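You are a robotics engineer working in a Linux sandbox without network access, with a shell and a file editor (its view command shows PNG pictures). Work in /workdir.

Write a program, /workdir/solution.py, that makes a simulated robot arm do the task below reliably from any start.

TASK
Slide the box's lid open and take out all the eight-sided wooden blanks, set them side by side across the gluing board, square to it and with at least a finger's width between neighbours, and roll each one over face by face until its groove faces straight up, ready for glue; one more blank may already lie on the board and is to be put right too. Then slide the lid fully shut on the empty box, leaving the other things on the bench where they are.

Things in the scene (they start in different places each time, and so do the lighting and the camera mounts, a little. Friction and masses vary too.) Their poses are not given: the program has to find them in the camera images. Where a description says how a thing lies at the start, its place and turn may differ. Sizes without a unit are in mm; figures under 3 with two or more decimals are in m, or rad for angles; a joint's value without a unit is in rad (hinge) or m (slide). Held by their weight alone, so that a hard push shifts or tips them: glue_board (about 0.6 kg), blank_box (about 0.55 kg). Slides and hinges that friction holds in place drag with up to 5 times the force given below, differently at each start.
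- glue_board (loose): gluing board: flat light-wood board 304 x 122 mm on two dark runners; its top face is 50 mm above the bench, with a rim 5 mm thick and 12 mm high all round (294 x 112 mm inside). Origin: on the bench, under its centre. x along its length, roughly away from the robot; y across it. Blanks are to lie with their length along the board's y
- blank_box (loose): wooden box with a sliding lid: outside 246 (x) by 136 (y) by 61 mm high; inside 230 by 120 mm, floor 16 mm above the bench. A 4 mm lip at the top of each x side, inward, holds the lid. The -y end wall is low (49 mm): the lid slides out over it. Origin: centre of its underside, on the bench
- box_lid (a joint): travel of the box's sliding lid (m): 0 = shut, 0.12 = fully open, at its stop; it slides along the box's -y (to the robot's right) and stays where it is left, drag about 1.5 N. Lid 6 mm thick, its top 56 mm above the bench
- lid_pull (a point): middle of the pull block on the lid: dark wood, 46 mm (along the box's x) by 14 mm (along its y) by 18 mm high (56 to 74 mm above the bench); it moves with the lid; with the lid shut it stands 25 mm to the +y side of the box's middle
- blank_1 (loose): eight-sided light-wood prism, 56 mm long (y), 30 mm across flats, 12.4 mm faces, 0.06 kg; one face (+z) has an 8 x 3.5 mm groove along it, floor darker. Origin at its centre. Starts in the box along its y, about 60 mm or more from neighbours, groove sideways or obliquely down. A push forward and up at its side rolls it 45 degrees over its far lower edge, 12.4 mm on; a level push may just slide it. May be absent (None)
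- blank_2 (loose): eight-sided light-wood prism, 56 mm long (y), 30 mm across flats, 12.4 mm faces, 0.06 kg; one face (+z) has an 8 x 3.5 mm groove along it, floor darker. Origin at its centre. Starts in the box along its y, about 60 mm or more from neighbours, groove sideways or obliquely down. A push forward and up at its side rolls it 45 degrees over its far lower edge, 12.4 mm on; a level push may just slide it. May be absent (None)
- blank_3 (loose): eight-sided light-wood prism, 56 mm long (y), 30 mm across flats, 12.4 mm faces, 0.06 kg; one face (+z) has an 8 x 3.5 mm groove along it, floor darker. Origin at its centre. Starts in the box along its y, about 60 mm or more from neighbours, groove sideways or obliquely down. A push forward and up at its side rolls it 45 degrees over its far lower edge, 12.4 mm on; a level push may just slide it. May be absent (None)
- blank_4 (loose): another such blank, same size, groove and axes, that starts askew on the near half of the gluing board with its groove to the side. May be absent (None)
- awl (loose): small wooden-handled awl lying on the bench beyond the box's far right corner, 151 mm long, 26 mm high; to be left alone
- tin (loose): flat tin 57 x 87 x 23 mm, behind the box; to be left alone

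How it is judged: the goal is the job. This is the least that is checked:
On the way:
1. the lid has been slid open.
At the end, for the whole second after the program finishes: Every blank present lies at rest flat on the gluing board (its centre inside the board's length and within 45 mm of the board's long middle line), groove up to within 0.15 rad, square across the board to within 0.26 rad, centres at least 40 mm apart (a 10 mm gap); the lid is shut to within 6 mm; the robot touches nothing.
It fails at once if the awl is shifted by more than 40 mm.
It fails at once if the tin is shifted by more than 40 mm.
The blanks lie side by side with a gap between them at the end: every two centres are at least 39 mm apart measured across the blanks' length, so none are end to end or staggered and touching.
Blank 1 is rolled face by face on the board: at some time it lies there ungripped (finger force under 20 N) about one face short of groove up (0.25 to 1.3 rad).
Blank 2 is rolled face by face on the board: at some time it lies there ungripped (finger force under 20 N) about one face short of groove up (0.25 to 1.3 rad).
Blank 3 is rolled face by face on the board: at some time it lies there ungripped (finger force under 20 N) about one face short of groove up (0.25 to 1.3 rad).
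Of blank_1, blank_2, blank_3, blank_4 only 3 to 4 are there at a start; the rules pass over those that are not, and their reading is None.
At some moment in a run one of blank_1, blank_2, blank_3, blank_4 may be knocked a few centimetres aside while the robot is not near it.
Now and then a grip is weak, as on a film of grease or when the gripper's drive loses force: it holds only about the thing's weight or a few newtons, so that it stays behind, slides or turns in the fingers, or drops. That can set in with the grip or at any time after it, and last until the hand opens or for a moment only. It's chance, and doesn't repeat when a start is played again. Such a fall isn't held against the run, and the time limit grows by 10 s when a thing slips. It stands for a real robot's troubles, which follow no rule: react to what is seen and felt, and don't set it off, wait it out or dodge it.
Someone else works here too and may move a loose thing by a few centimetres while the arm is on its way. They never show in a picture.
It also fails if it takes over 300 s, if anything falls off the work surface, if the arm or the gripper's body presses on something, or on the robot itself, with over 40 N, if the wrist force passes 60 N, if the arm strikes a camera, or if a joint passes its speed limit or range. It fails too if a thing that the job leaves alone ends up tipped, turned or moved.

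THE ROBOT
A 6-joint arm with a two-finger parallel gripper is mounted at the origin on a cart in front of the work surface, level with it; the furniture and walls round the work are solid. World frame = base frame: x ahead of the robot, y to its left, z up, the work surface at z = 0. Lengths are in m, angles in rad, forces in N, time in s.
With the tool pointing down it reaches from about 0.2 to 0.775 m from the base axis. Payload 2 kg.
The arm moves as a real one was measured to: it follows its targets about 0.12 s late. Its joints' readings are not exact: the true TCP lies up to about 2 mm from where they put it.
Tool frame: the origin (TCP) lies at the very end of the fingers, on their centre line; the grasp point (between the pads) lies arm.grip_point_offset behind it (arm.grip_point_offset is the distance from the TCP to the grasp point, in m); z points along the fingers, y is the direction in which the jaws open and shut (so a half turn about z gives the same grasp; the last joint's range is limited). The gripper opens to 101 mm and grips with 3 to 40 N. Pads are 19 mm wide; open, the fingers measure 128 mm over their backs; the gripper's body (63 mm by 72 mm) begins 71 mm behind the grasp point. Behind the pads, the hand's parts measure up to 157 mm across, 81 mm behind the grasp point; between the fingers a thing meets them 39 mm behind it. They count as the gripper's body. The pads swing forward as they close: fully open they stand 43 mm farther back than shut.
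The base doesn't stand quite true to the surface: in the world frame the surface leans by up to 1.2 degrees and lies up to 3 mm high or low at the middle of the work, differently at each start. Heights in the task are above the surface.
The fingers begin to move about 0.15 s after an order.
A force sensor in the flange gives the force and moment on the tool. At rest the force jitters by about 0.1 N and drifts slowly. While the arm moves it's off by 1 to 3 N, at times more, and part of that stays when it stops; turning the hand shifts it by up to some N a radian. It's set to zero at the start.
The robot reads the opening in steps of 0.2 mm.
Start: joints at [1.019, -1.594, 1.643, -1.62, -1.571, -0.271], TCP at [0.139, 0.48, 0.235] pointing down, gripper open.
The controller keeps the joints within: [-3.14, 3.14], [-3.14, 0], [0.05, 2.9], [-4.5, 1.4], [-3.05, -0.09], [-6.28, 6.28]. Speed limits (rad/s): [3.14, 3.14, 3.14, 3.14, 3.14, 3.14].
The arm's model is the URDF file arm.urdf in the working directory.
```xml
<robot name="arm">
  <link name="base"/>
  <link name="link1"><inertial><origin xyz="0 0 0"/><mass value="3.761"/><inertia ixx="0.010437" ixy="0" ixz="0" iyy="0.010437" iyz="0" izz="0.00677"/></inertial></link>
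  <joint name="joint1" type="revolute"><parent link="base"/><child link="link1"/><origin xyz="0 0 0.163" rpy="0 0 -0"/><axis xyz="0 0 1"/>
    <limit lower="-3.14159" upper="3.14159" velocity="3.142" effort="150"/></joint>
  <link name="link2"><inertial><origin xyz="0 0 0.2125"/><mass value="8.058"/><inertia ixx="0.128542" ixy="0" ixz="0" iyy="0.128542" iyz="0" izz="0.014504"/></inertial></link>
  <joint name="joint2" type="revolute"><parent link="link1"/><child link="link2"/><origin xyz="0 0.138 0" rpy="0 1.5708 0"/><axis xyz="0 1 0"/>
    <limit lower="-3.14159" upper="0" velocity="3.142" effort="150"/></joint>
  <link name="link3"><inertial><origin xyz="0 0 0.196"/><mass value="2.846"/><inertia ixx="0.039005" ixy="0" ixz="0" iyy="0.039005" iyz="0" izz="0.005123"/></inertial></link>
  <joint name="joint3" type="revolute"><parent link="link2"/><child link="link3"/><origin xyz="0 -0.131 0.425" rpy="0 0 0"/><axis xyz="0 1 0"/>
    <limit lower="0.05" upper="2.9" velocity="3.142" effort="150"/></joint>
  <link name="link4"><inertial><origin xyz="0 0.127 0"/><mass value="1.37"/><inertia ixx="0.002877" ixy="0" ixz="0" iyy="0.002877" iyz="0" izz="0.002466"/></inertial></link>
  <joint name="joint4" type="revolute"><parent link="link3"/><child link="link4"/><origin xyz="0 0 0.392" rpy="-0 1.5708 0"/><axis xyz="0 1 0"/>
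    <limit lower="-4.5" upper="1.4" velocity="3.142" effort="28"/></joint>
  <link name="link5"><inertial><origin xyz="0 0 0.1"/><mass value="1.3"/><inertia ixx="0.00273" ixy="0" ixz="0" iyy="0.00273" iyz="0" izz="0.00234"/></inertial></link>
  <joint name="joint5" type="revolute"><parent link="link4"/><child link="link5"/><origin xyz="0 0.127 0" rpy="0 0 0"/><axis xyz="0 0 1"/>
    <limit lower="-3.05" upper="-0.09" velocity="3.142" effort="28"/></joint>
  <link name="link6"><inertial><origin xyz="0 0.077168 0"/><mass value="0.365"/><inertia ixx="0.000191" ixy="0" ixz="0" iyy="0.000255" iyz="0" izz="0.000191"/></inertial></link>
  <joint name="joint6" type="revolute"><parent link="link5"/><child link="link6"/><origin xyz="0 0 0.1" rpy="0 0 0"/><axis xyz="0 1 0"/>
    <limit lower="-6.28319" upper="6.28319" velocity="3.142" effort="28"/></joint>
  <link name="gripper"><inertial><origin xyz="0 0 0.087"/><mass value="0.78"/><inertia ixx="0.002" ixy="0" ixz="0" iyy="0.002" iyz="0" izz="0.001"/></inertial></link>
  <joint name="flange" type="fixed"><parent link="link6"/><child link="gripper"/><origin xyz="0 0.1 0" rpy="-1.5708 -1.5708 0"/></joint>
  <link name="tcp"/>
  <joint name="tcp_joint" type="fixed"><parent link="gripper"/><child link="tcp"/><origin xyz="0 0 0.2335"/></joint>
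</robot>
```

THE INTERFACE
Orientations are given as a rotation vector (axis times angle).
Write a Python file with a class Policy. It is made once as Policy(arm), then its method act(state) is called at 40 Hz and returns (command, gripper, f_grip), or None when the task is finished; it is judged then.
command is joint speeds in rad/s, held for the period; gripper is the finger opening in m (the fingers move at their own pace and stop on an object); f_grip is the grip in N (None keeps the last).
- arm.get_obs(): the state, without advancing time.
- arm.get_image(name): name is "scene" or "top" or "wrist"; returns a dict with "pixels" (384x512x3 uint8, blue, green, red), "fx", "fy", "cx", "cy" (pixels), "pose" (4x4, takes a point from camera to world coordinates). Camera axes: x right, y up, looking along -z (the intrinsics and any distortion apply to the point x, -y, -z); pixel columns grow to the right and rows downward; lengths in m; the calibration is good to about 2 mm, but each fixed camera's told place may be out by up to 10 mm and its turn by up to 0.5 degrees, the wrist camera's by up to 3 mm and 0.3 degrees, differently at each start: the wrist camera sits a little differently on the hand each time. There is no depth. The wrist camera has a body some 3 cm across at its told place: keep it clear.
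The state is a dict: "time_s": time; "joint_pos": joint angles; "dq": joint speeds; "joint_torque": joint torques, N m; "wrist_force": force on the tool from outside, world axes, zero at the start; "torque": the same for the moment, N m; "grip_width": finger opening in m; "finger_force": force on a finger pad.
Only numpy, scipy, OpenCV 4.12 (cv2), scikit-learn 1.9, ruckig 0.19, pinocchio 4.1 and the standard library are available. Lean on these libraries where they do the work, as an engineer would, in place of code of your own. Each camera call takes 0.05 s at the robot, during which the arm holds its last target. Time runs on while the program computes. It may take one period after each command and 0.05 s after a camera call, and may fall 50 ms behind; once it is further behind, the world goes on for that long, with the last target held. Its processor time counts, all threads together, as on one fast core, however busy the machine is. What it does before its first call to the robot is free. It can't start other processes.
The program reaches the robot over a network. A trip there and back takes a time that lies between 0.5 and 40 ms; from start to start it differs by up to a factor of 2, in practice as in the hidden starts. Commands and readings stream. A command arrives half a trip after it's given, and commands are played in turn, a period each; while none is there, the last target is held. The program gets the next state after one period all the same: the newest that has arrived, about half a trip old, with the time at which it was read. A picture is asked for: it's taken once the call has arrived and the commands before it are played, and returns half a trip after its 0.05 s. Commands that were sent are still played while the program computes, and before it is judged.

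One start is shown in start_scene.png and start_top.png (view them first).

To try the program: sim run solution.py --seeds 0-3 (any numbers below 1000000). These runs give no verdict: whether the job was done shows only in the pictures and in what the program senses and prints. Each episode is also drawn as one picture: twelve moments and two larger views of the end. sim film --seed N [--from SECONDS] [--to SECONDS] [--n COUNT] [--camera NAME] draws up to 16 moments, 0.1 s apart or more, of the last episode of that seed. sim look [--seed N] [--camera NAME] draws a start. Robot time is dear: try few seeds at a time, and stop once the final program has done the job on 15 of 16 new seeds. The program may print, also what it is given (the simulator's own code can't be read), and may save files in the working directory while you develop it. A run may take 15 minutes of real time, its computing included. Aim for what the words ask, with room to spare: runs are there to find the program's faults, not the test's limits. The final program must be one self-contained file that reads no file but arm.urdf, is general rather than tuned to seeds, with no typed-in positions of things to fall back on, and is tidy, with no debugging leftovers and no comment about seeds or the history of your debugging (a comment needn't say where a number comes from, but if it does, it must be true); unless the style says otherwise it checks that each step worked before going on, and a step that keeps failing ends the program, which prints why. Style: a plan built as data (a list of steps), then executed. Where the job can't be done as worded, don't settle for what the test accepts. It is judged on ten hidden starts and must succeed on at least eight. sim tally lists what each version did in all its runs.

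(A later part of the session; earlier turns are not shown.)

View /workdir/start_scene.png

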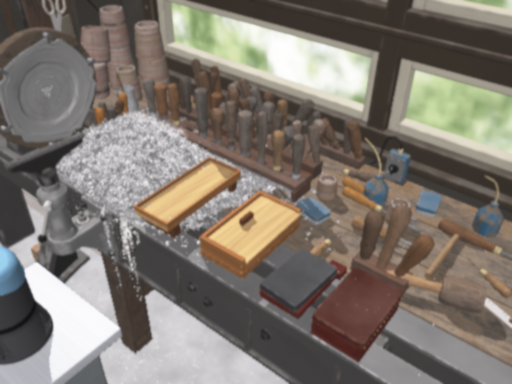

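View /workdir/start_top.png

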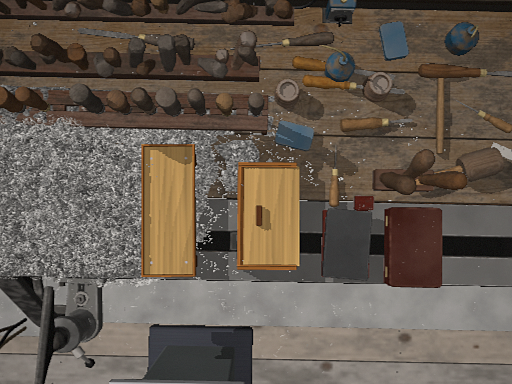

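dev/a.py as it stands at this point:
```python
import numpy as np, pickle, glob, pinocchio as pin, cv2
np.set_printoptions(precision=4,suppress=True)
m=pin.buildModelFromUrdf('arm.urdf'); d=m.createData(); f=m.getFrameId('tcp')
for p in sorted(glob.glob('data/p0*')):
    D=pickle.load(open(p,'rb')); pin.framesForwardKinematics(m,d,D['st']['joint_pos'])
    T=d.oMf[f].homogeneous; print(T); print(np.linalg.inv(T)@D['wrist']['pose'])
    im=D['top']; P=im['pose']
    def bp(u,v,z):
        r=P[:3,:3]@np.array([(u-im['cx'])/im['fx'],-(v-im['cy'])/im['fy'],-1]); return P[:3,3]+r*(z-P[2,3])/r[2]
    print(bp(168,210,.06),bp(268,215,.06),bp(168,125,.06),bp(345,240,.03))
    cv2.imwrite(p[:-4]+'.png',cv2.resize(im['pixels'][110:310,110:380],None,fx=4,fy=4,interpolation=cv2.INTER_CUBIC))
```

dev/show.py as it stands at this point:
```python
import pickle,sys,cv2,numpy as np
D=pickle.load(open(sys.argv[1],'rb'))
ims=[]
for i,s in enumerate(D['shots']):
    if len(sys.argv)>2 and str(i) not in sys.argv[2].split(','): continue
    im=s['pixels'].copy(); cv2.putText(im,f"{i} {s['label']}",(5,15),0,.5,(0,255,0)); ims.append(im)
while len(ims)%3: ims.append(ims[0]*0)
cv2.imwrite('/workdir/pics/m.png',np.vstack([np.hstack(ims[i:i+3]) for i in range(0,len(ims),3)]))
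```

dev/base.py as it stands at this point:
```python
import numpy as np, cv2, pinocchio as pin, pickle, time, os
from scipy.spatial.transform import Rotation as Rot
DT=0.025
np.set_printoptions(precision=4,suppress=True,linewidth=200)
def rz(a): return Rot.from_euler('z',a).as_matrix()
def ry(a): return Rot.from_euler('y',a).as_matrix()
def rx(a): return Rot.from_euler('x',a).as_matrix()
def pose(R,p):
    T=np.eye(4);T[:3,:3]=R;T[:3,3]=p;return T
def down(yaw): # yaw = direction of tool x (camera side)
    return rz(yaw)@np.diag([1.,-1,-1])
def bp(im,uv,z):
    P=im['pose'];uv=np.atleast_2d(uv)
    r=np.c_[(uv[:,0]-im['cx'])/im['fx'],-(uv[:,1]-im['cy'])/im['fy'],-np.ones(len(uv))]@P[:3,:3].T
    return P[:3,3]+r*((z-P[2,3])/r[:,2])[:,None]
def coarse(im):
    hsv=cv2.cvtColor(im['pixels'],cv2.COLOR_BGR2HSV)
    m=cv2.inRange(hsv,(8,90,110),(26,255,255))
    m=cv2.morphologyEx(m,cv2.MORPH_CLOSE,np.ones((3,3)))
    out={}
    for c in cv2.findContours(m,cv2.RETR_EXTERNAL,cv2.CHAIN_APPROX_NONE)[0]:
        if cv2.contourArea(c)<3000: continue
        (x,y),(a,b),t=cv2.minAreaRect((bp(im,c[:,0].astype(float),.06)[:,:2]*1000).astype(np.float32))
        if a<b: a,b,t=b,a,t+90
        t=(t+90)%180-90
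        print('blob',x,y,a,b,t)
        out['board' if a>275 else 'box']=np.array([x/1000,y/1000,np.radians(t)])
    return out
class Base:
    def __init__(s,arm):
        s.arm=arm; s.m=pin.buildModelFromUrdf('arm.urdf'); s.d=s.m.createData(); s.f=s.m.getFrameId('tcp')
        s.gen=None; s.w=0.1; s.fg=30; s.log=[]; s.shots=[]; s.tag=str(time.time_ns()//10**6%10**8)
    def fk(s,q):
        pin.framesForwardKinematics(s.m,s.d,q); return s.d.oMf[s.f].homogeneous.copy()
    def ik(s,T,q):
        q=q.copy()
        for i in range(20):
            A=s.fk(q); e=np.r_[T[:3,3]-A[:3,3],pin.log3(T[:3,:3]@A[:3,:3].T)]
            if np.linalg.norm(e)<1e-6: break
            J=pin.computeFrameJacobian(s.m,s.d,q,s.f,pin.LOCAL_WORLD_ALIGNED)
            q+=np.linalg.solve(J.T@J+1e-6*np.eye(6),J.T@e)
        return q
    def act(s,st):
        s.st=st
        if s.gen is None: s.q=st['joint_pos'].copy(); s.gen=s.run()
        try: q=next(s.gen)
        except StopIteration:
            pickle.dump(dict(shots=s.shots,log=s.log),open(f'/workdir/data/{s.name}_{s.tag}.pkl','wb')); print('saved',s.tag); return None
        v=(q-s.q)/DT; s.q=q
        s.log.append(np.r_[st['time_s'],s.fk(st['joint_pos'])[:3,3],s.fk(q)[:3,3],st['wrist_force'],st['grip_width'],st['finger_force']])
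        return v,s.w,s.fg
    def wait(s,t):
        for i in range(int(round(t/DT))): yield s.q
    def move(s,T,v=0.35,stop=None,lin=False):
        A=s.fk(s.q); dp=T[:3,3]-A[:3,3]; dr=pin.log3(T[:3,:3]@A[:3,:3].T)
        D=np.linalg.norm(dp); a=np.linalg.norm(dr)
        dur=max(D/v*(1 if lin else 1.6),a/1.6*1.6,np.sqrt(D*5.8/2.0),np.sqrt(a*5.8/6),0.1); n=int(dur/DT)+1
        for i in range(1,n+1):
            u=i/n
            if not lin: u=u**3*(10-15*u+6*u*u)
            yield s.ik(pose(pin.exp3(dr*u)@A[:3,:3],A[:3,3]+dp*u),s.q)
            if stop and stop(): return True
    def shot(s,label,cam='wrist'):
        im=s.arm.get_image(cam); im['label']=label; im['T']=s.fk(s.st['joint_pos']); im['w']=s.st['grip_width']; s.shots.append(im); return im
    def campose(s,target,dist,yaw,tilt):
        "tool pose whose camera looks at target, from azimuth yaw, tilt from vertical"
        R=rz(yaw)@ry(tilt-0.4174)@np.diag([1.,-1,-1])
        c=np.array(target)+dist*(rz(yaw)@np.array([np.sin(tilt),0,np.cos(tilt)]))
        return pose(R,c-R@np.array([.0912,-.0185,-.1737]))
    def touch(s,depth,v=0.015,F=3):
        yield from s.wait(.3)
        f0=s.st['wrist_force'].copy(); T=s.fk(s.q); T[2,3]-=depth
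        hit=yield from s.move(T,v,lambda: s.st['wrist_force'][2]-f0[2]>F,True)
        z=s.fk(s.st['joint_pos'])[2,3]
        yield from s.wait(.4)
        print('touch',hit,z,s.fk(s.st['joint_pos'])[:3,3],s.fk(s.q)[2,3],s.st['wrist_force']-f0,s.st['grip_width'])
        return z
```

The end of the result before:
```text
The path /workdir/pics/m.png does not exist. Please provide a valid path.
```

```bash
cd /workdir; for s in 4 5 6 7 8 9; do sim look --seed $s --camera top >/dev/null; done; cat > dev/a.py <<'E'
import cv2,numpy as np
rows=[]
for f in ['start_top.png']+[f'pics/look_{i}.png' for i in (1,2,3,5,6,7,8,9,10)]:
    im=cv2.imread(f)[90:320,100:400]
    x=im.astype(np.float32); w=np.clip((x[...,2]-x[...,0])*2,0,255).astype(np.uint8)
    rows.append(np.vstack([im,cv2.cvtColor(w,cv2.COLOR_GRAY2BGR)]))
    print(f,np.percentile(w,[50,70,80,90,95])/2)
cv2.imwrite('pics/m.png',np.vstack([np.hstack(rows[:5]),np.hstack(rows[5:])]))
E
python3 dev/a.py
```

View /workdir/pics/m.png

```text
start_top.png [13. 34. 59. 92. 96.]
pics/look_1.png [ 15.  38.  70. 111. 116.]
pics/look_2.png [ 13.  39.  58. 115. 117.]
pics/look_3.png [  7.  33.  63. 101. 105.]
pics/look_5.png [ 25.  43.  83.  99. 104.]
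pics/look_6.png [15. 43. 62. 92. 98.]
pics/look_7.png [12. 32. 58. 77. 82.]
pics/look_8.png [ 15.  34.  69.  97. 100.]
pics/look_9.png [19. 48. 71. 92. 99.]
pics/look_10.png [  8.  38.  61. 111. 114.]
```

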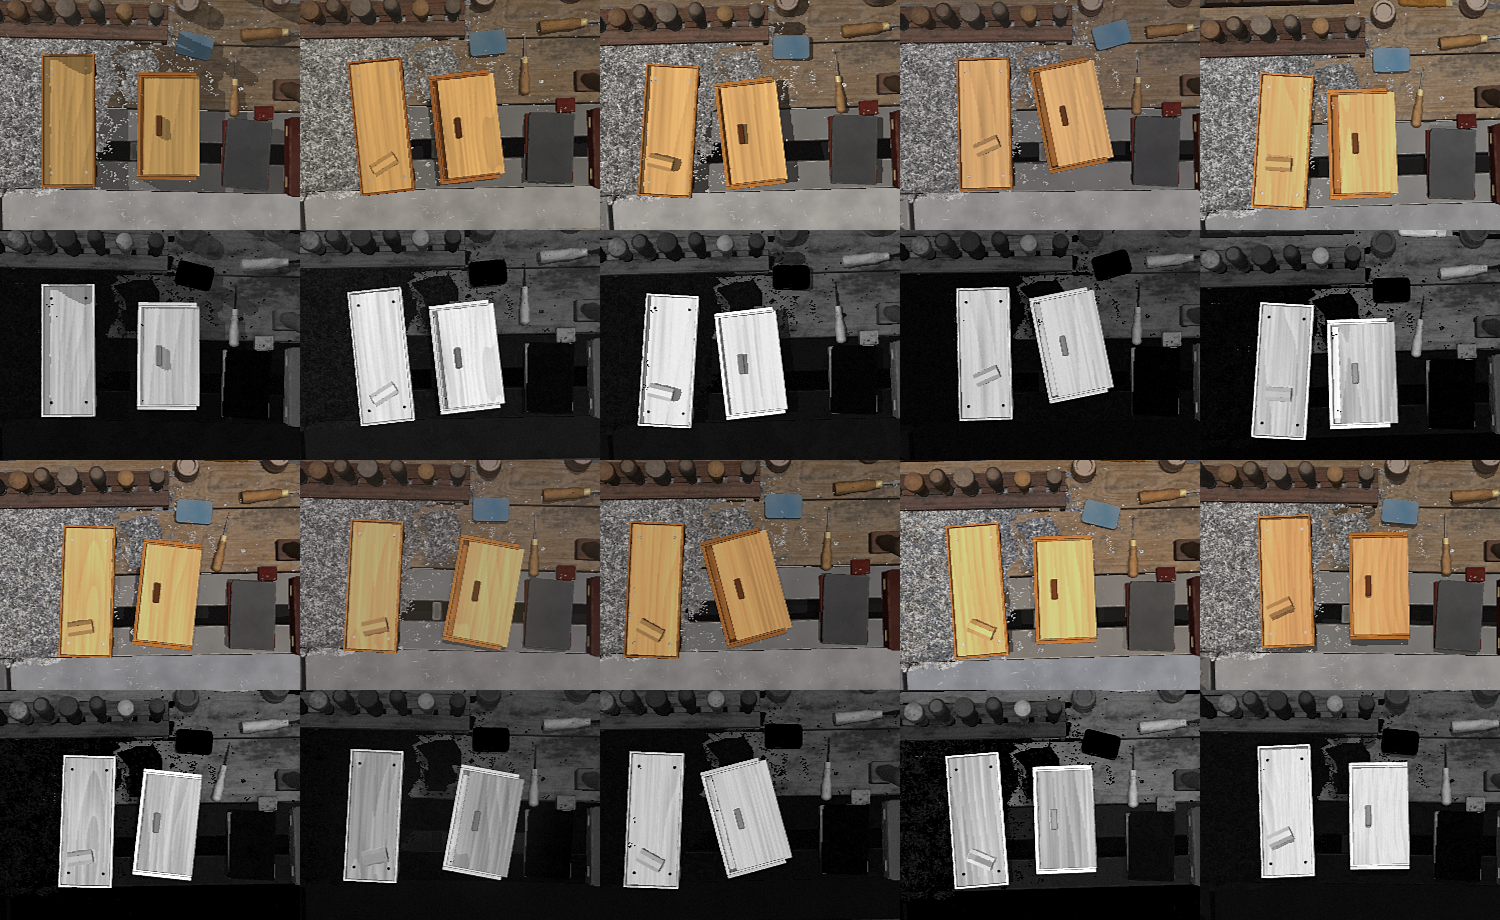

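```bash
cd /workdir; python3 - <<'E'
s=open('dev/base.py').read()
a=s.index('def coarse'); b=s.index('class Base')
s=s[:a]+'''def proj(im,P):
    c=(P-im['pose'][:3,3])@im['pose'][:3,:3]
    return np.stack([im['cx']-im['fx']*c[...,0]/c[...,2],im['cy']+im['fy']*c[...,1]/c[...,2]],-1)
def coarse(im):
    x=im['pixels'].astype(np.float32); w=x[...,2]-x[...,0]
    st=.003; g=np.arange(-130,131)*st; G=np.stack(np.meshgrid(g,g,indexing='ij'),-1); out={}
    for yaw in np.radians(np.arange(-30,31,2)):
        P=np.dstack([G@rz(yaw)[:2,:2].T+[.55,-.08],np.full(G.shape[:2],.06)])
        o=cv2.remap(w,proj(im,P).astype(np.float32),None,cv2.INTER_LINEAR)
        for n,(L,W) in dict(board=(.304,.122),box=(.246,.14)).items():
            def mean(L,W): k=(int(W/st)|1,int(L/st)|1); return cv2.boxFilter(o,-1,k,normalize=False),k[0]*k[1]
            (a,na),(b,nb),(c,nc)=mean(L-.018,W-.018),mean(L,W),mean(L+.018,W+.018)
            sc=(b-a)/(nb-na)-(c-b)/(nc-nb); i=np.unravel_index(sc.argmax(),sc.shape)
            if n not in out or sc[i]>out[n][3]: out[n]=np.r_[P[i][:2],yaw,sc[i]]
    print(out); return out
'''+s[b:]
open('dev/base.py','w').write(s)
p=open('dev/p1.py').read(); open('dev/p1.py','w').write(s+p[p.index('class Policy'):])
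E
cd dev; python3 -c "
from base import *; import glob
for p in glob.glob('../data/p0*pkl'): t=time.time(); coarse(pickle.load(open(p,'rb'))['top']); print(time.time()-t)"; cd ..
sim run dev/p1.py --seeds 1-2;python3 dev/show.py $(ls -t data/p1* | head -1)
```

View /workdir/pics/m.png

```text
{'board': array([ 0.5604, -0.0389, -0.1047, 81.3304]), 'box': array([ 0.55  , -0.23  ,  0.    , 70.7997])}
0.273909330368042
{'board': array([ 0.535 ,  0.0062,  0.0698, 75.6153]), 'box': array([ 0.5308, -0.1846,  0.1047, 70.514 ])}
0.2492046356201172
seed 1: ran (22.77 s)
  peaks (forces smoothed over 0.04 s; joint_speed as a share of its limit): {'wrist_N': 19.81, 'joint_speed': 0.59}
  printed:
    {'board': array([ 0.535 ,  0.0062,  0.0698, 75.6685]), 'box': array([ 0.5308, -0.1846,  0.1047, 70.474 ])}
    pull [ 0.5151 -0.1886  0.07  ] [226 194   7   7  49]
    touch True 0.058291430062763494 [ 0.5199 -0.2288  0.058 ] 0.056666724495816057 [-4.6003  2.6605 18.8815] 0.0
    grip 0.012400000000000001 25.80933541059494 [-6.5035  0.4144  4.5949] 12.9583
    saved 16872445
seed 2: ran (22.89 s)
  peaks (forces smoothed over 0.04 s; joint_speed as a share of its limit): {'wrist_N': 24.42, 'joint_speed': 0.6}
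  printed:
    {'board': array([ 0.5494,  0.0403, -0.0698, 76.2278]), 'box': array([ 0.539 , -0.1475,  0.1047, 90.895 ])}
    pull [ 0.5293 -0.1337  0.07  ] [ 210  165   59   21 1130]
    touch True 0.05580810241623818 [ 0.5341 -0.1738  0.0556] 0.05407413315411719 [-6.868   3.0112 23.1076] 0.0
    grip 0.0128 25.861639380455017 [-2.175  -0.3772  4.8647] 13.0333
    saved 16872212
seed 1 drawn, picture: /workdir/pics/film_6_1.png
seed 2 drawn, picture: /workdir/pics/film_6_2.png
2 run
```

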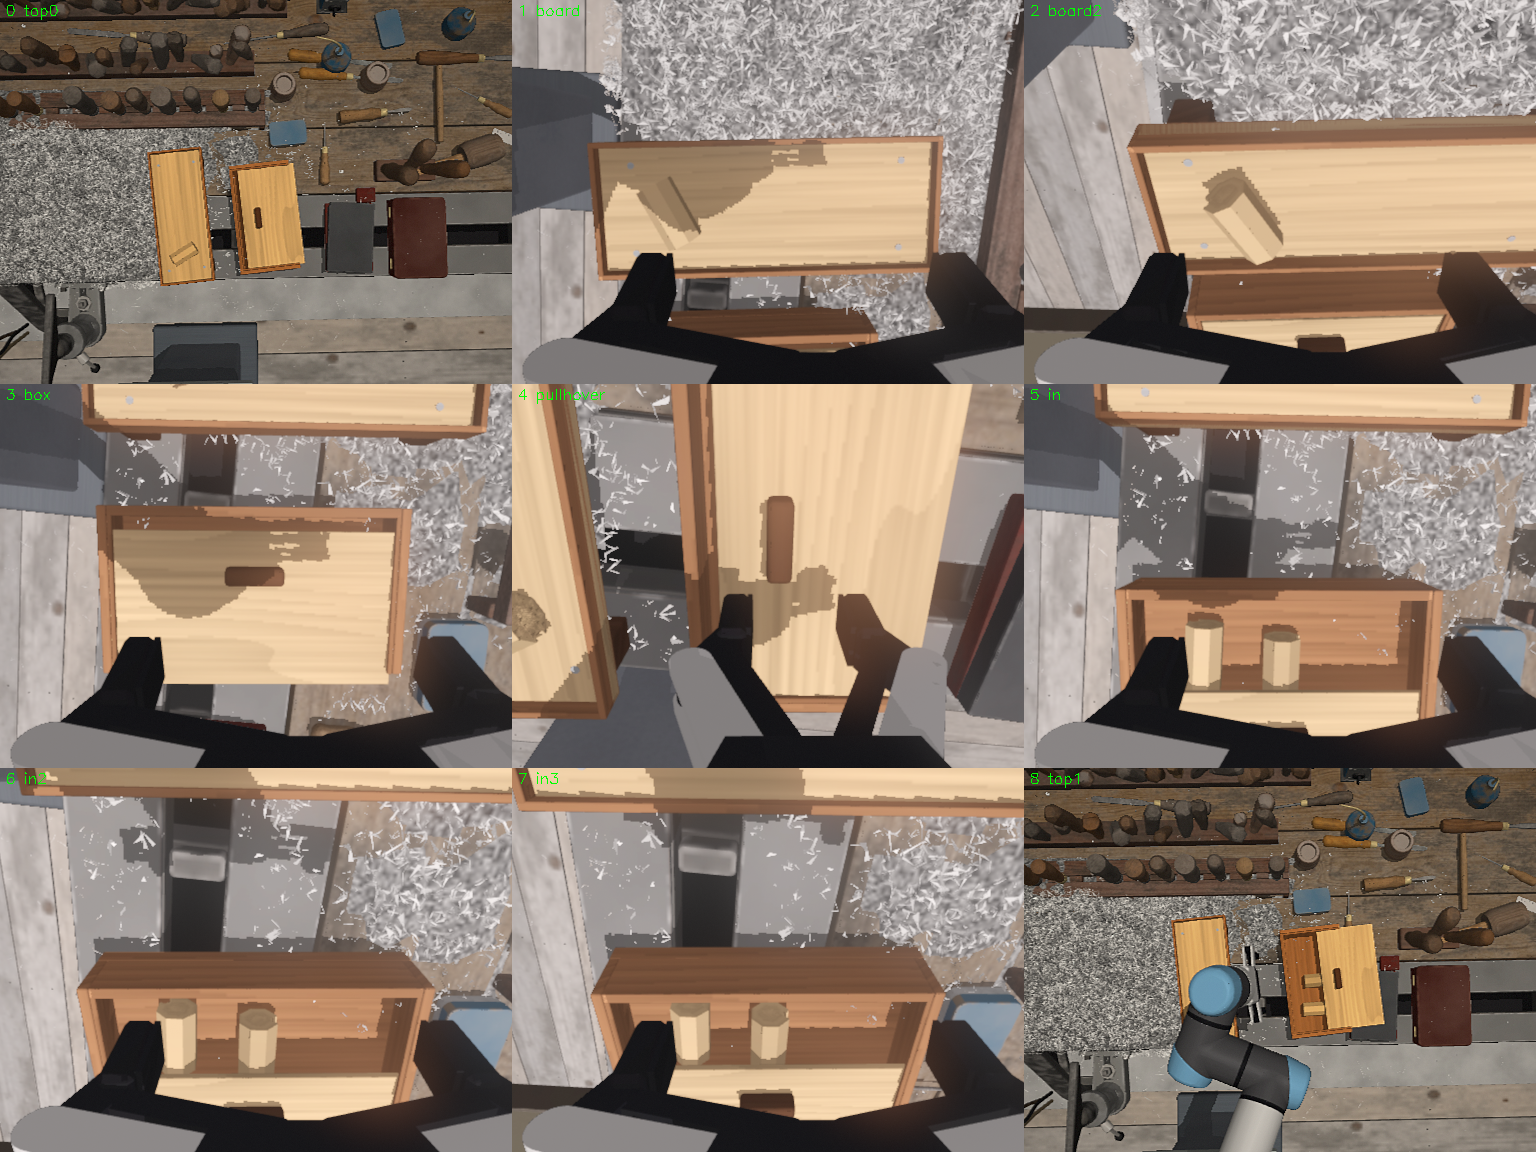

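```bash
cd /workdir; python3 dev/show.py data/p1_16872212.pkl; python3 -c "
import pickle,numpy as np,glob
np.set_printoptions(precision=4,suppress=True,linewidth=200)
for p in glob.glob('data/p1*'):
    L=np.array(pickle.load(open(p,'rb'))['log']); print(p); print(L[(L[:,0]>12.5)&(L[:,0]<17)][::8]); 
print(L[(L[:,0]>8.2)&(L[:,0]<10.2)][::2])
"
```

View /workdir/pics/m.png

View /workdir/pics/film_6_2.png

```text
data/p1_16872212.pkl
[[12.5083  0.5295 -0.1337  0.0591  0.5293 -0.1337  0.0588 -2.561  -0.3277  5.2798  0.0128 25.8608]
 [12.7083  0.5295 -0.1337  0.0591  0.5293 -0.1337  0.0588 -2.2927 -0.3994  5.189   0.0128 25.8617]
 [12.9083  0.5295 -0.1337  0.0591  0.5293 -0.1337  0.0588 -2.174  -0.1909  5.0786  0.0128 25.8615]
 [13.1083  0.5295 -0.1339  0.0591  0.5297 -0.1376  0.0588 -2.6771  1.9788  6.4545  0.0128 26.0081]
 [13.3083  0.5302 -0.14    0.0591  0.5306 -0.1455  0.0588 -2.1485  2.461   4.1707  0.0128 25.7001]
 [13.5083  0.531  -0.1478  0.059   0.5314 -0.1534  0.0588 -2.0829  1.9129  3.4794  0.0128 25.5704]
 [13.7083  0.5318 -0.1557  0.0589  0.5322 -0.1613  0.0588 -2.5939  0.9569  1.9845  0.0128 25.6334]
 [13.9083  0.5325 -0.1636  0.0588  0.5331 -0.1692  0.0588 -2.173   1.1763  1.3373  0.0128 25.7225]
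 [14.1083  0.5333 -0.1715  0.0587  0.5339 -0.1771  0.0588 -1.0701  0.7563  0.4568  0.0126 25.8104]
 [14.3083  0.5341 -0.1794  0.0587  0.5347 -0.185   0.0588 -1.3865  1.2399 -1.2216  0.0126 25.8979]
 [14.5083  0.5349 -0.1873  0.0586  0.5355 -0.1929  0.0588 -2.0941  0.1591 -2.1031  0.0126 25.9827]
 [14.7083  0.5356 -0.1952  0.0585  0.5364 -0.2007  0.0588 -1.5384  0.6224 -2.8666  0.0126 26.0669]
 [14.9083  0.5364 -0.203   0.0584  0.5372 -0.2086  0.0588 -2.5229  0.0593 -3.4157  0.0126 26.1491]
 [15.1083  0.5372 -0.2109  0.0584  0.538  -0.2165  0.0588 -3.0593  0.2406 -4.3508  0.0126 26.2312]
 [15.3083  0.538  -0.2188  0.0583  0.5389 -0.2244  0.0588 -2.011  -0.301  -4.8846  0.0126 26.3104]
 [15.5083  0.5388 -0.2267  0.0582  0.5397 -0.2323  0.0588 -2.6039  0.0917 -5.7588  0.0126 26.3851]
 [15.7083  0.5396 -0.2346  0.0582  0.5405 -0.2402  0.0588 -1.6318 -0.8134 -6.2256  0.0126 26.4159]
 [15.9083  0.5407 -0.2418  0.0582  0.5413 -0.2481  0.0588 -0.0691  5.3868 -4.2922  0.0126 28.2257]
 [16.1083  0.5415 -0.2496  0.0581  0.5419 -0.253   0.0588 -1.4735  4.1045 -4.7755  0.0126 28.39  ]
 [16.3083  0.5417 -0.2519  0.0581  0.5419 -0.253   0.0588 -0.3928  4.2655 -4.6139  0.0126 28.4213]
 [16.5083  0.5417 -0.252   0.0581  0.5419 -0.253   0.0588 -0.3458  4.274  -4.859   0.0126 28.4275]
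 [16.7083  0.5419 -0.2529  0.0587  0.5419 -0.253   0.0588 -1.8146 -1.3089  0.0134  0.024   0.    ]
 [16.9083  0.5419 -0.253   0.0588  0.5419 -0.253   0.0588 -1.5058 -1.2381 -0.0227  0.04    0.    ]]
data/p1_16872445.pkl
[[12.5083  0.5153 -0.1887  0.0616  0.5151 -0.1886  0.0613 -6.469   0.4713  4.4666  0.0124 25.8092]
 [12.7083  0.5153 -0.1887  0.0616  0.5151 -0.1886  0.0613 -6.3103  0.3916  4.8547  0.0124 25.8095]
 [12.9083  0.5153 -0.1887  0.0616  0.5151 -0.1886  0.0613 -6.6129  0.5243  4.3761  0.0124 25.8089]
 [13.1083  0.5156 -0.1905  0.0616  0.5159 -0.1956  0.0613 -6.2837  3.1057  4.7416  0.0124 25.8234]
 [13.3083  0.5164 -0.1981  0.0616  0.5167 -0.2035  0.0613 -5.4918  2.8485  4.26    0.0124 25.8201]
 [13.5083  0.5172 -0.206   0.0616  0.5176 -0.2115  0.0613 -6.3046  2.5238  4.7812  0.0124 25.8209]
 [13.7083  0.5181 -0.214   0.0616  0.5184 -0.2194  0.0613 -6.3508  2.3867  3.8916  0.0124 25.823 ]
 [13.9083  0.5189 -0.2219  0.0616  0.5192 -0.2274  0.0613 -5.9765  2.0704  4.0973  0.0124 25.836 ]
 [14.1083  0.5198 -0.2299  0.0616  0.5201 -0.2354  0.0613 -5.9611  2.0063  4.6529  0.0124 25.8391]
 [14.3083  0.5206 -0.2379  0.0616  0.5209 -0.2433  0.0613 -6.1569  2.228   4.4524  0.0124 25.8421]
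 [14.5083  0.5215 -0.2456  0.0616  0.5217 -0.2513  0.0613 -5.4332  4.7894  4.0661  0.0124 25.8743]
 [14.7083  0.5224 -0.2535  0.0616  0.5226 -0.2592  0.0613 -5.4811  4.2488  4.9003  0.0124 25.8988]
 [14.9083  0.5232 -0.2615  0.0616  0.5234 -0.2672  0.0613 -6.0439  3.9526  5.4214  0.0124 25.9097]
 [15.1083  0.524  -0.2695  0.0616  0.5242 -0.2751  0.0613 -6.2087  2.9977  5.3046  0.0124 25.9256]
 [15.3083  0.5248 -0.2775  0.0616  0.5251 -0.2831  0.0613 -6.5348  4.2579  4.5329  0.0124 25.9448]
 [15.5083  0.5256 -0.2854  0.0616  0.5259 -0.2911  0.0613 -6.231   4.3339  5.4198  0.0124 25.9602]
 [15.7083  0.5264 -0.2934  0.0616  0.5268 -0.299   0.0613 -7.4246  3.9239  5.0613  0.0124 25.9654]
 [15.9083  0.5273 -0.3013  0.0616  0.5276 -0.307   0.0613 -6.7711  4.2682  5.1294  0.0124 25.9882]
 [16.1083  0.5279 -0.3073  0.0616  0.5277 -0.308   0.0613 -7.0468  2.7036  5.8699  0.0124 26.0199]
 [16.3083  0.5279 -0.3077  0.0616  0.5277 -0.308   0.0613 -6.7649  3.5192  5.7455  0.0124 26.0061]
 [16.5083  0.5279 -0.3077  0.0616  0.5277 -0.308   0.0613 -6.677   3.3797  5.6679  0.0124 26.0033]
 [16.7083  0.5277 -0.308   0.0613  0.5277 -0.308   0.0613 -6.0369  0.2032  0.0633  0.0366  0.    ]
 [16.9083  0.5277 -0.308   0.0613  0.5277 -0.308   0.0613 -6.1981 -0.0218 -0.0183  0.04    0.    ]]
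[[  8.2083   0.5192  -0.2283   0.0703   0.5193  -0.2284   0.07    -6.0133   0.2181  -0.2273  -0.       0.    ]
 [  8.2583   0.5193  -0.2284   0.0701   0.5193  -0.2284   0.07    -6.0414  -0.1987   0.1881  -0.       0.    ]
 [  8.3083   0.5193  -0.2284   0.07     0.5193  -0.2284   0.07    -6.0762   0.1204   0.5295  -0.       0.    ]
 [  8.3583   0.5193  -0.2284   0.07     0.5193  -0.2284   0.07    -5.7661  -0.3399   0.2101  -0.       0.    ]
 [  8.4083   0.5193  -0.2284   0.07     0.5193  -0.2284   0.07    -6.0838   0.0642   0.2951  -0.       0.    ]
 [  8.4583   0.5193  -0.2284   0.07     0.5193  -0.2284   0.07    -6.146   -0.1553   0.5062  -0.       0.    ]
 [  8.5083   0.5193  -0.2284   0.07     0.5193  -0.2284   0.07    -6.0322  -0.2799   0.5274  -0.       0.    ]
 [  8.5583   0.5193  -0.2284   0.07     0.5193  -0.2284   0.07    -6.0584  -0.4444   0.2669  -0.       0.    ]
 [  8.6083   0.5193  -0.2284   0.07     0.5193  -0.2284   0.07    -5.9921  -0.0875   0.5091  -0.       0.    ]
 [  8.6583   0.5193  -0.2284   0.07     0.5193  -0.2284   0.07    -6.1152  -0.2128   0.277   -0.       0.    ]
 [  8.7083   0.5193  -0.2284   0.07     0.5193  -0.2284   0.07    -6.0229  -0.2972   0.286   -0.       0.    ]
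 [  8.7583   0.5193  -0.2284   0.07     0.5193  -0.2284   0.07    -5.9949  -0.047    0.5773  -0.       0.    ]
 [  8.8083   0.5193  -0.2284   0.07     0.5193  -0.2284   0.07    -5.928    0.1951   0.4174  -0.       0.    ]
 [  8.8583   0.5193  -0.2284   0.07     0.5193  -0.2284   0.0693  -6.2158  -0.1745   0.166   -0.       0.    ]
 [  8.9083   0.5193  -0.2284   0.0699   0.5193  -0.2284   0.0685  -6.2635  -0.2811   0.1397  -0.       0.    ]
 [  8.9583   0.5194  -0.2284   0.0695   0.5193  -0.2284   0.0678  -6.4174   0.0164   0.1856  -0.       0.    ]
 [  9.0083   0.5194  -0.2284   0.0689   0.5193  -0.2284   0.067   -6.2778  -0.1905  -0.0733  -0.       0.    ]
 [  9.0583   0.5193  -0.2284   0.0682   0.5193  -0.2284   0.0663  -5.7256  -0.3271  -0.0292  -0.       0.    ]
 [  9.1083   0.5193  -0.2284   0.0675   0.5193  -0.2284   0.0656  -5.9029  -0.7387   0.2544  -0.       0.    ]
 [  9.1583   0.5193  -0.2284   0.0668   0.5193  -0.2284   0.0648  -5.9118  -0.4088   0.6532  -0.       0.    ]
 [  9.2083   0.5193  -0.2284   0.0661   0.5193  -0.2284   0.0641  -6.0081  -0.2953   0.8246  -0.       0.    ]
 [  9.2583   0.5193  -0.2284   0.0653   0.5193  -0.2284   0.0633  -5.8981   0.0789   0.6041  -0.       0.    ]
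 [  9.3083   0.5193  -0.2284   0.0646   0.5193  -0.2284   0.0626  -5.9311   0.2662   0.1     -0.       0.    ]
 [  9.3583   0.5193  -0.2284   0.0638   0.5193  -0.2284   0.0619  -6.1792  -0.3521   0.2836  -0.       0.    ]
 [  9.4083   0.5193  -0.2284   0.0631   0.5193  -0.2284   0.0611  -6.0866   0.2316   0.1868  -0.       0.    ]
 [  9.4583   0.5193  -0.2284   0.0623   0.5193  -0.2284   0.0604  -5.9307  -0.0844  -0.3334  -0.       0.    ]
 [  9.5083   0.5193  -0.2284   0.0616   0.5193  -0.2284   0.0596  -6.0499  -0.2958   0.1766  -0.       0.    ]
 [  9.5583   0.5193  -0.2284   0.0609   0.5193  -0.2284   0.0589  -5.5669   0.1215   0.6735  -0.       0.    ]
 [  9.6083   0.5193  -0.2284   0.0601   0.5193  -0.2284   0.0581  -6.159    0.144    0.5092  -0.       0.    ]
 [  9.6583   0.5193  -0.2284   0.0594   0.5193  -0.2284   0.0574  -6.222   -0.4705   0.641   -0.       0.    ]
 [  9.7083   0.5193  -0.2284   0.0586   0.5193  -0.2284   0.0567  -5.7556   0.1673   0.6418  -0.       0.    ]
 [  9.7583   0.5194  -0.2285   0.0581   0.5193  -0.2284   0.0567  -9.4297   2.1573  14.4668   0.       6.8854]
 [  9.8083   0.5197  -0.2287   0.0581   0.5193  -0.2284   0.0567  -9.9597   2.2499  18.4086   0.       8.8156]
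 [  9.8583   0.5198  -0.2288   0.058    0.5193  -0.2284   0.0567 -10.379    2.6631  19.2512   0.       9.4011]
 [  9.9083   0.5199  -0.2288   0.058    0.5193  -0.2284   0.0567 -10.5119   2.4913  19.4859   0.       9.537 ]
 [  9.9583   0.5199  -0.2288   0.058    0.5193  -0.2284   0.0567 -10.5771   2.5779  19.7009   0.       9.5628]
 [ 10.0083   0.5199  -0.2288   0.058    0.5193  -0.2284   0.0567 -10.5213   2.6218  19.3459   0.       9.5627]
 [ 10.0583   0.5199  -0.2288   0.058    0.5193  -0.2284   0.0567 -10.6048   2.6475  19.3775   0.       9.5611]
 [ 10.1083   0.5199  -0.2288   0.058    0.5193  -0.2284   0.0567 -10.9095   2.7458  19.7841   0.       9.5603]
 [ 10.1583   0.5199  -0.2288   0.058    0.5193  -0.2284   0.0575 -10.4595   2.3946  19.3717   0.       9.5609]]
```

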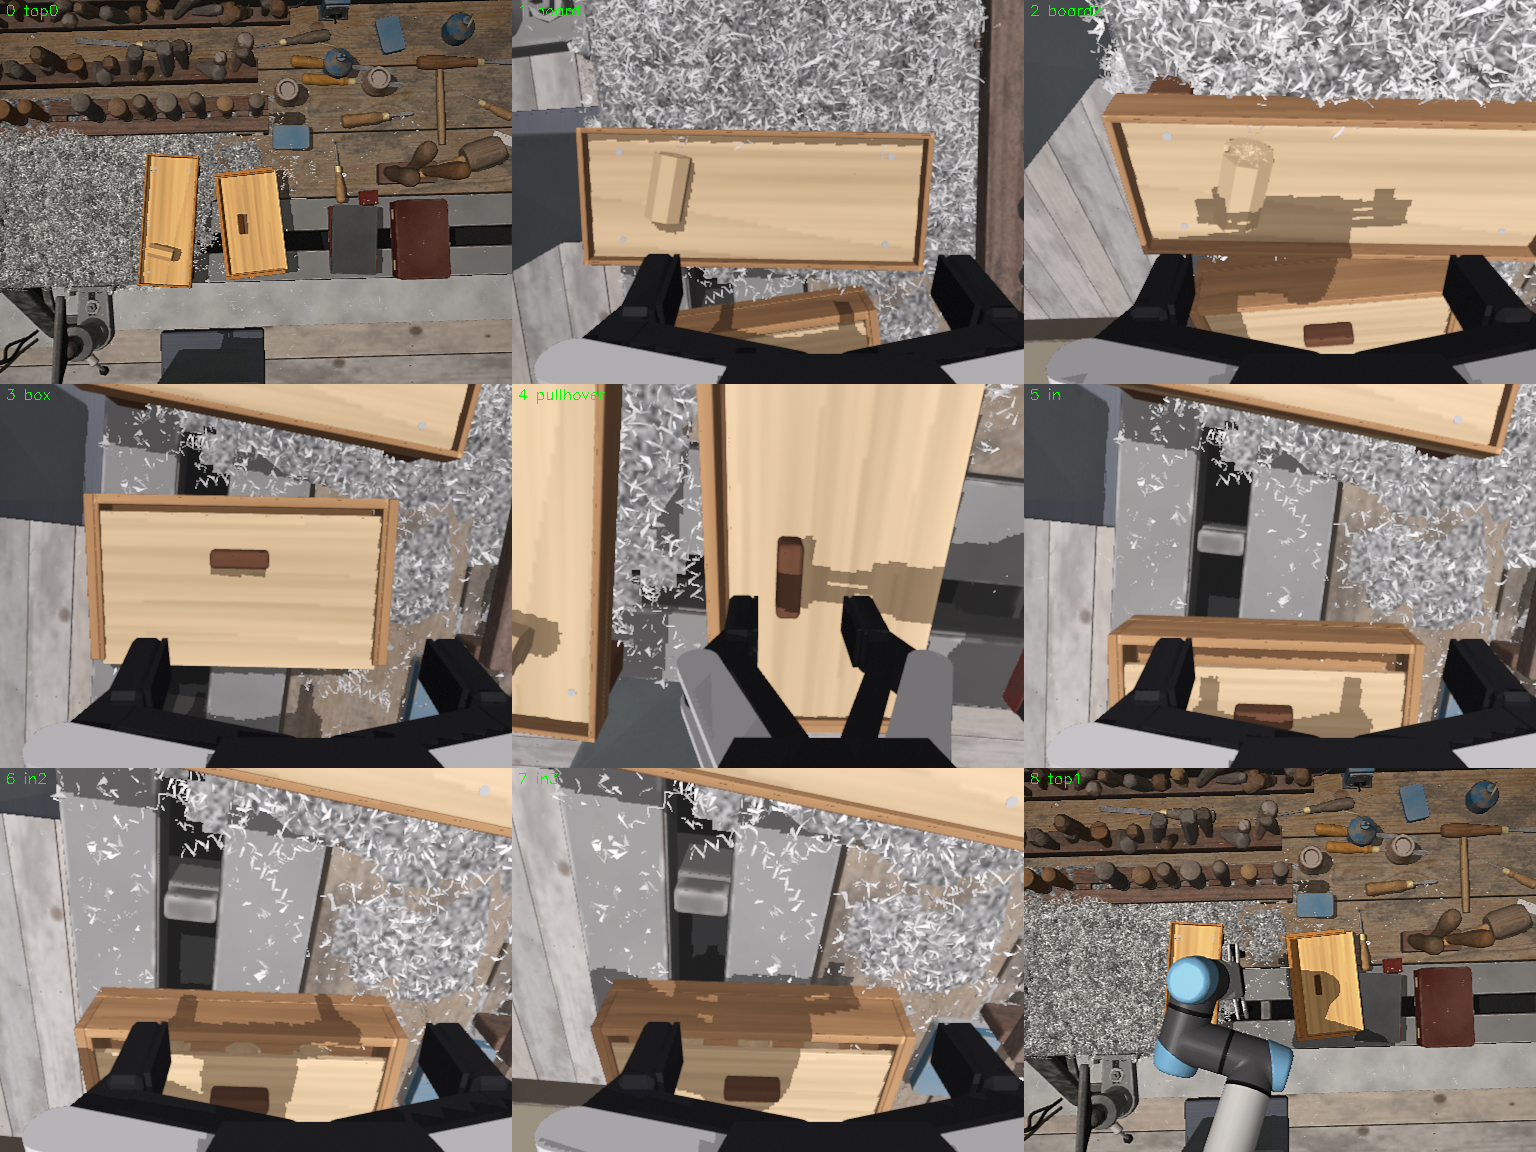

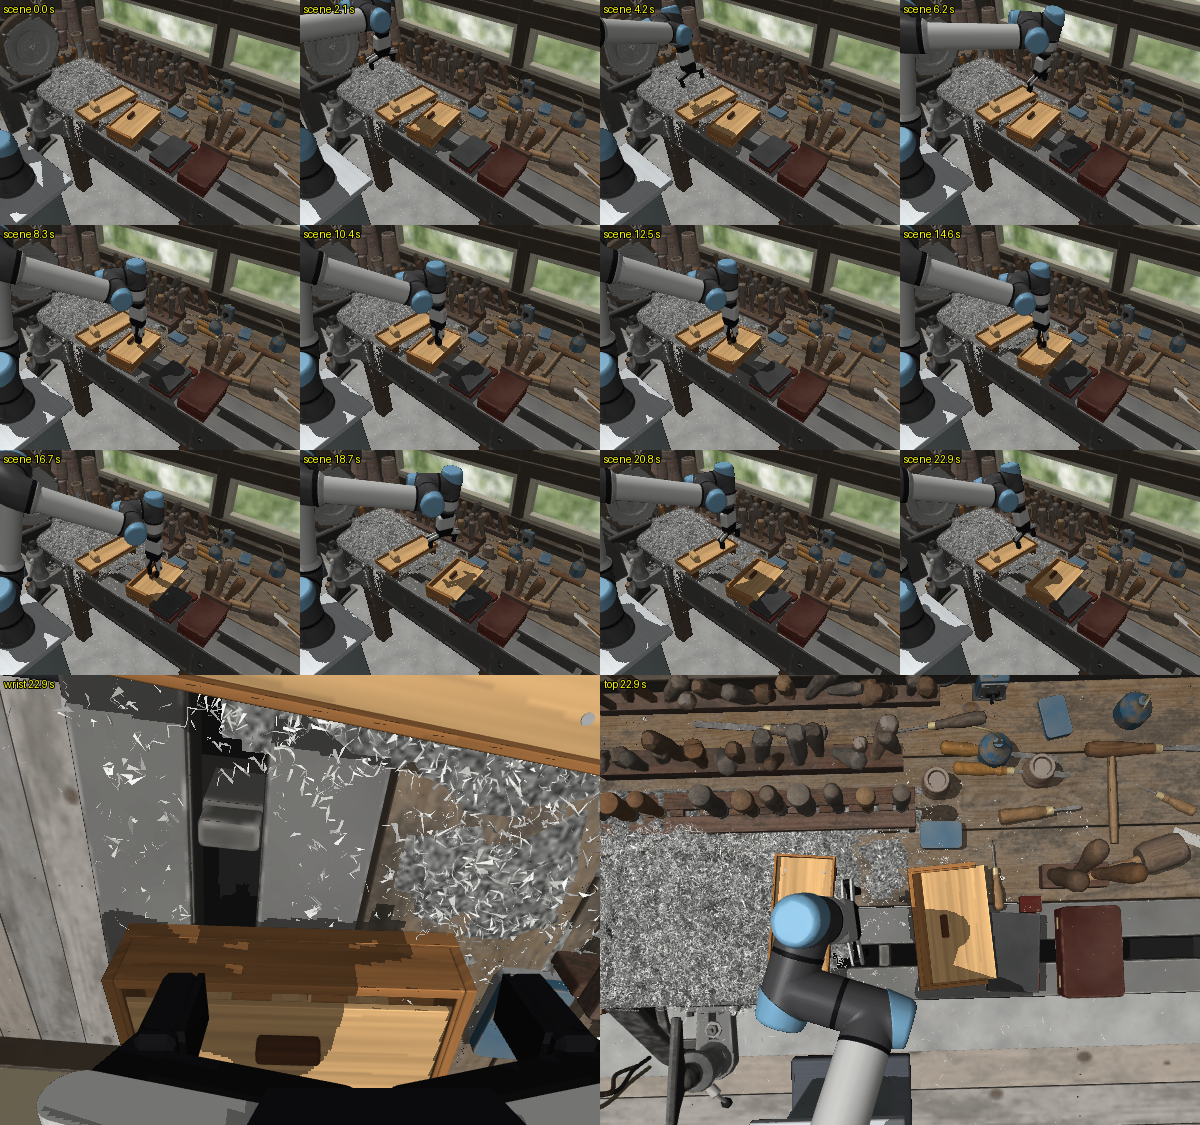

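```bash
cd /workdir; python3 -c "
import pickle,numpy as np,cv2
A=pickle.load(open('data/p1_16872445.pkl','rb'))['shots'];B=pickle.load(open('data/p1_16872212.pkl','rb'))['shots']
def c(s,x,y): return cv2.resize(s['pixels'][y-60:y+60,x-64:x+64],None,fx=4,fy=4,interpolation=cv2.INTER_CUBIC)
cv2.imwrite('pics/m.png',np.vstack([np.hstack([c(A[1],155,212),c(A[2],218,215),c(A[5],220,265)]),np.hstack([c(B[1],158,190),c(B[2],222,180),c(A[6],215,270)])]))
"
```

View /workdir/pics/m.png

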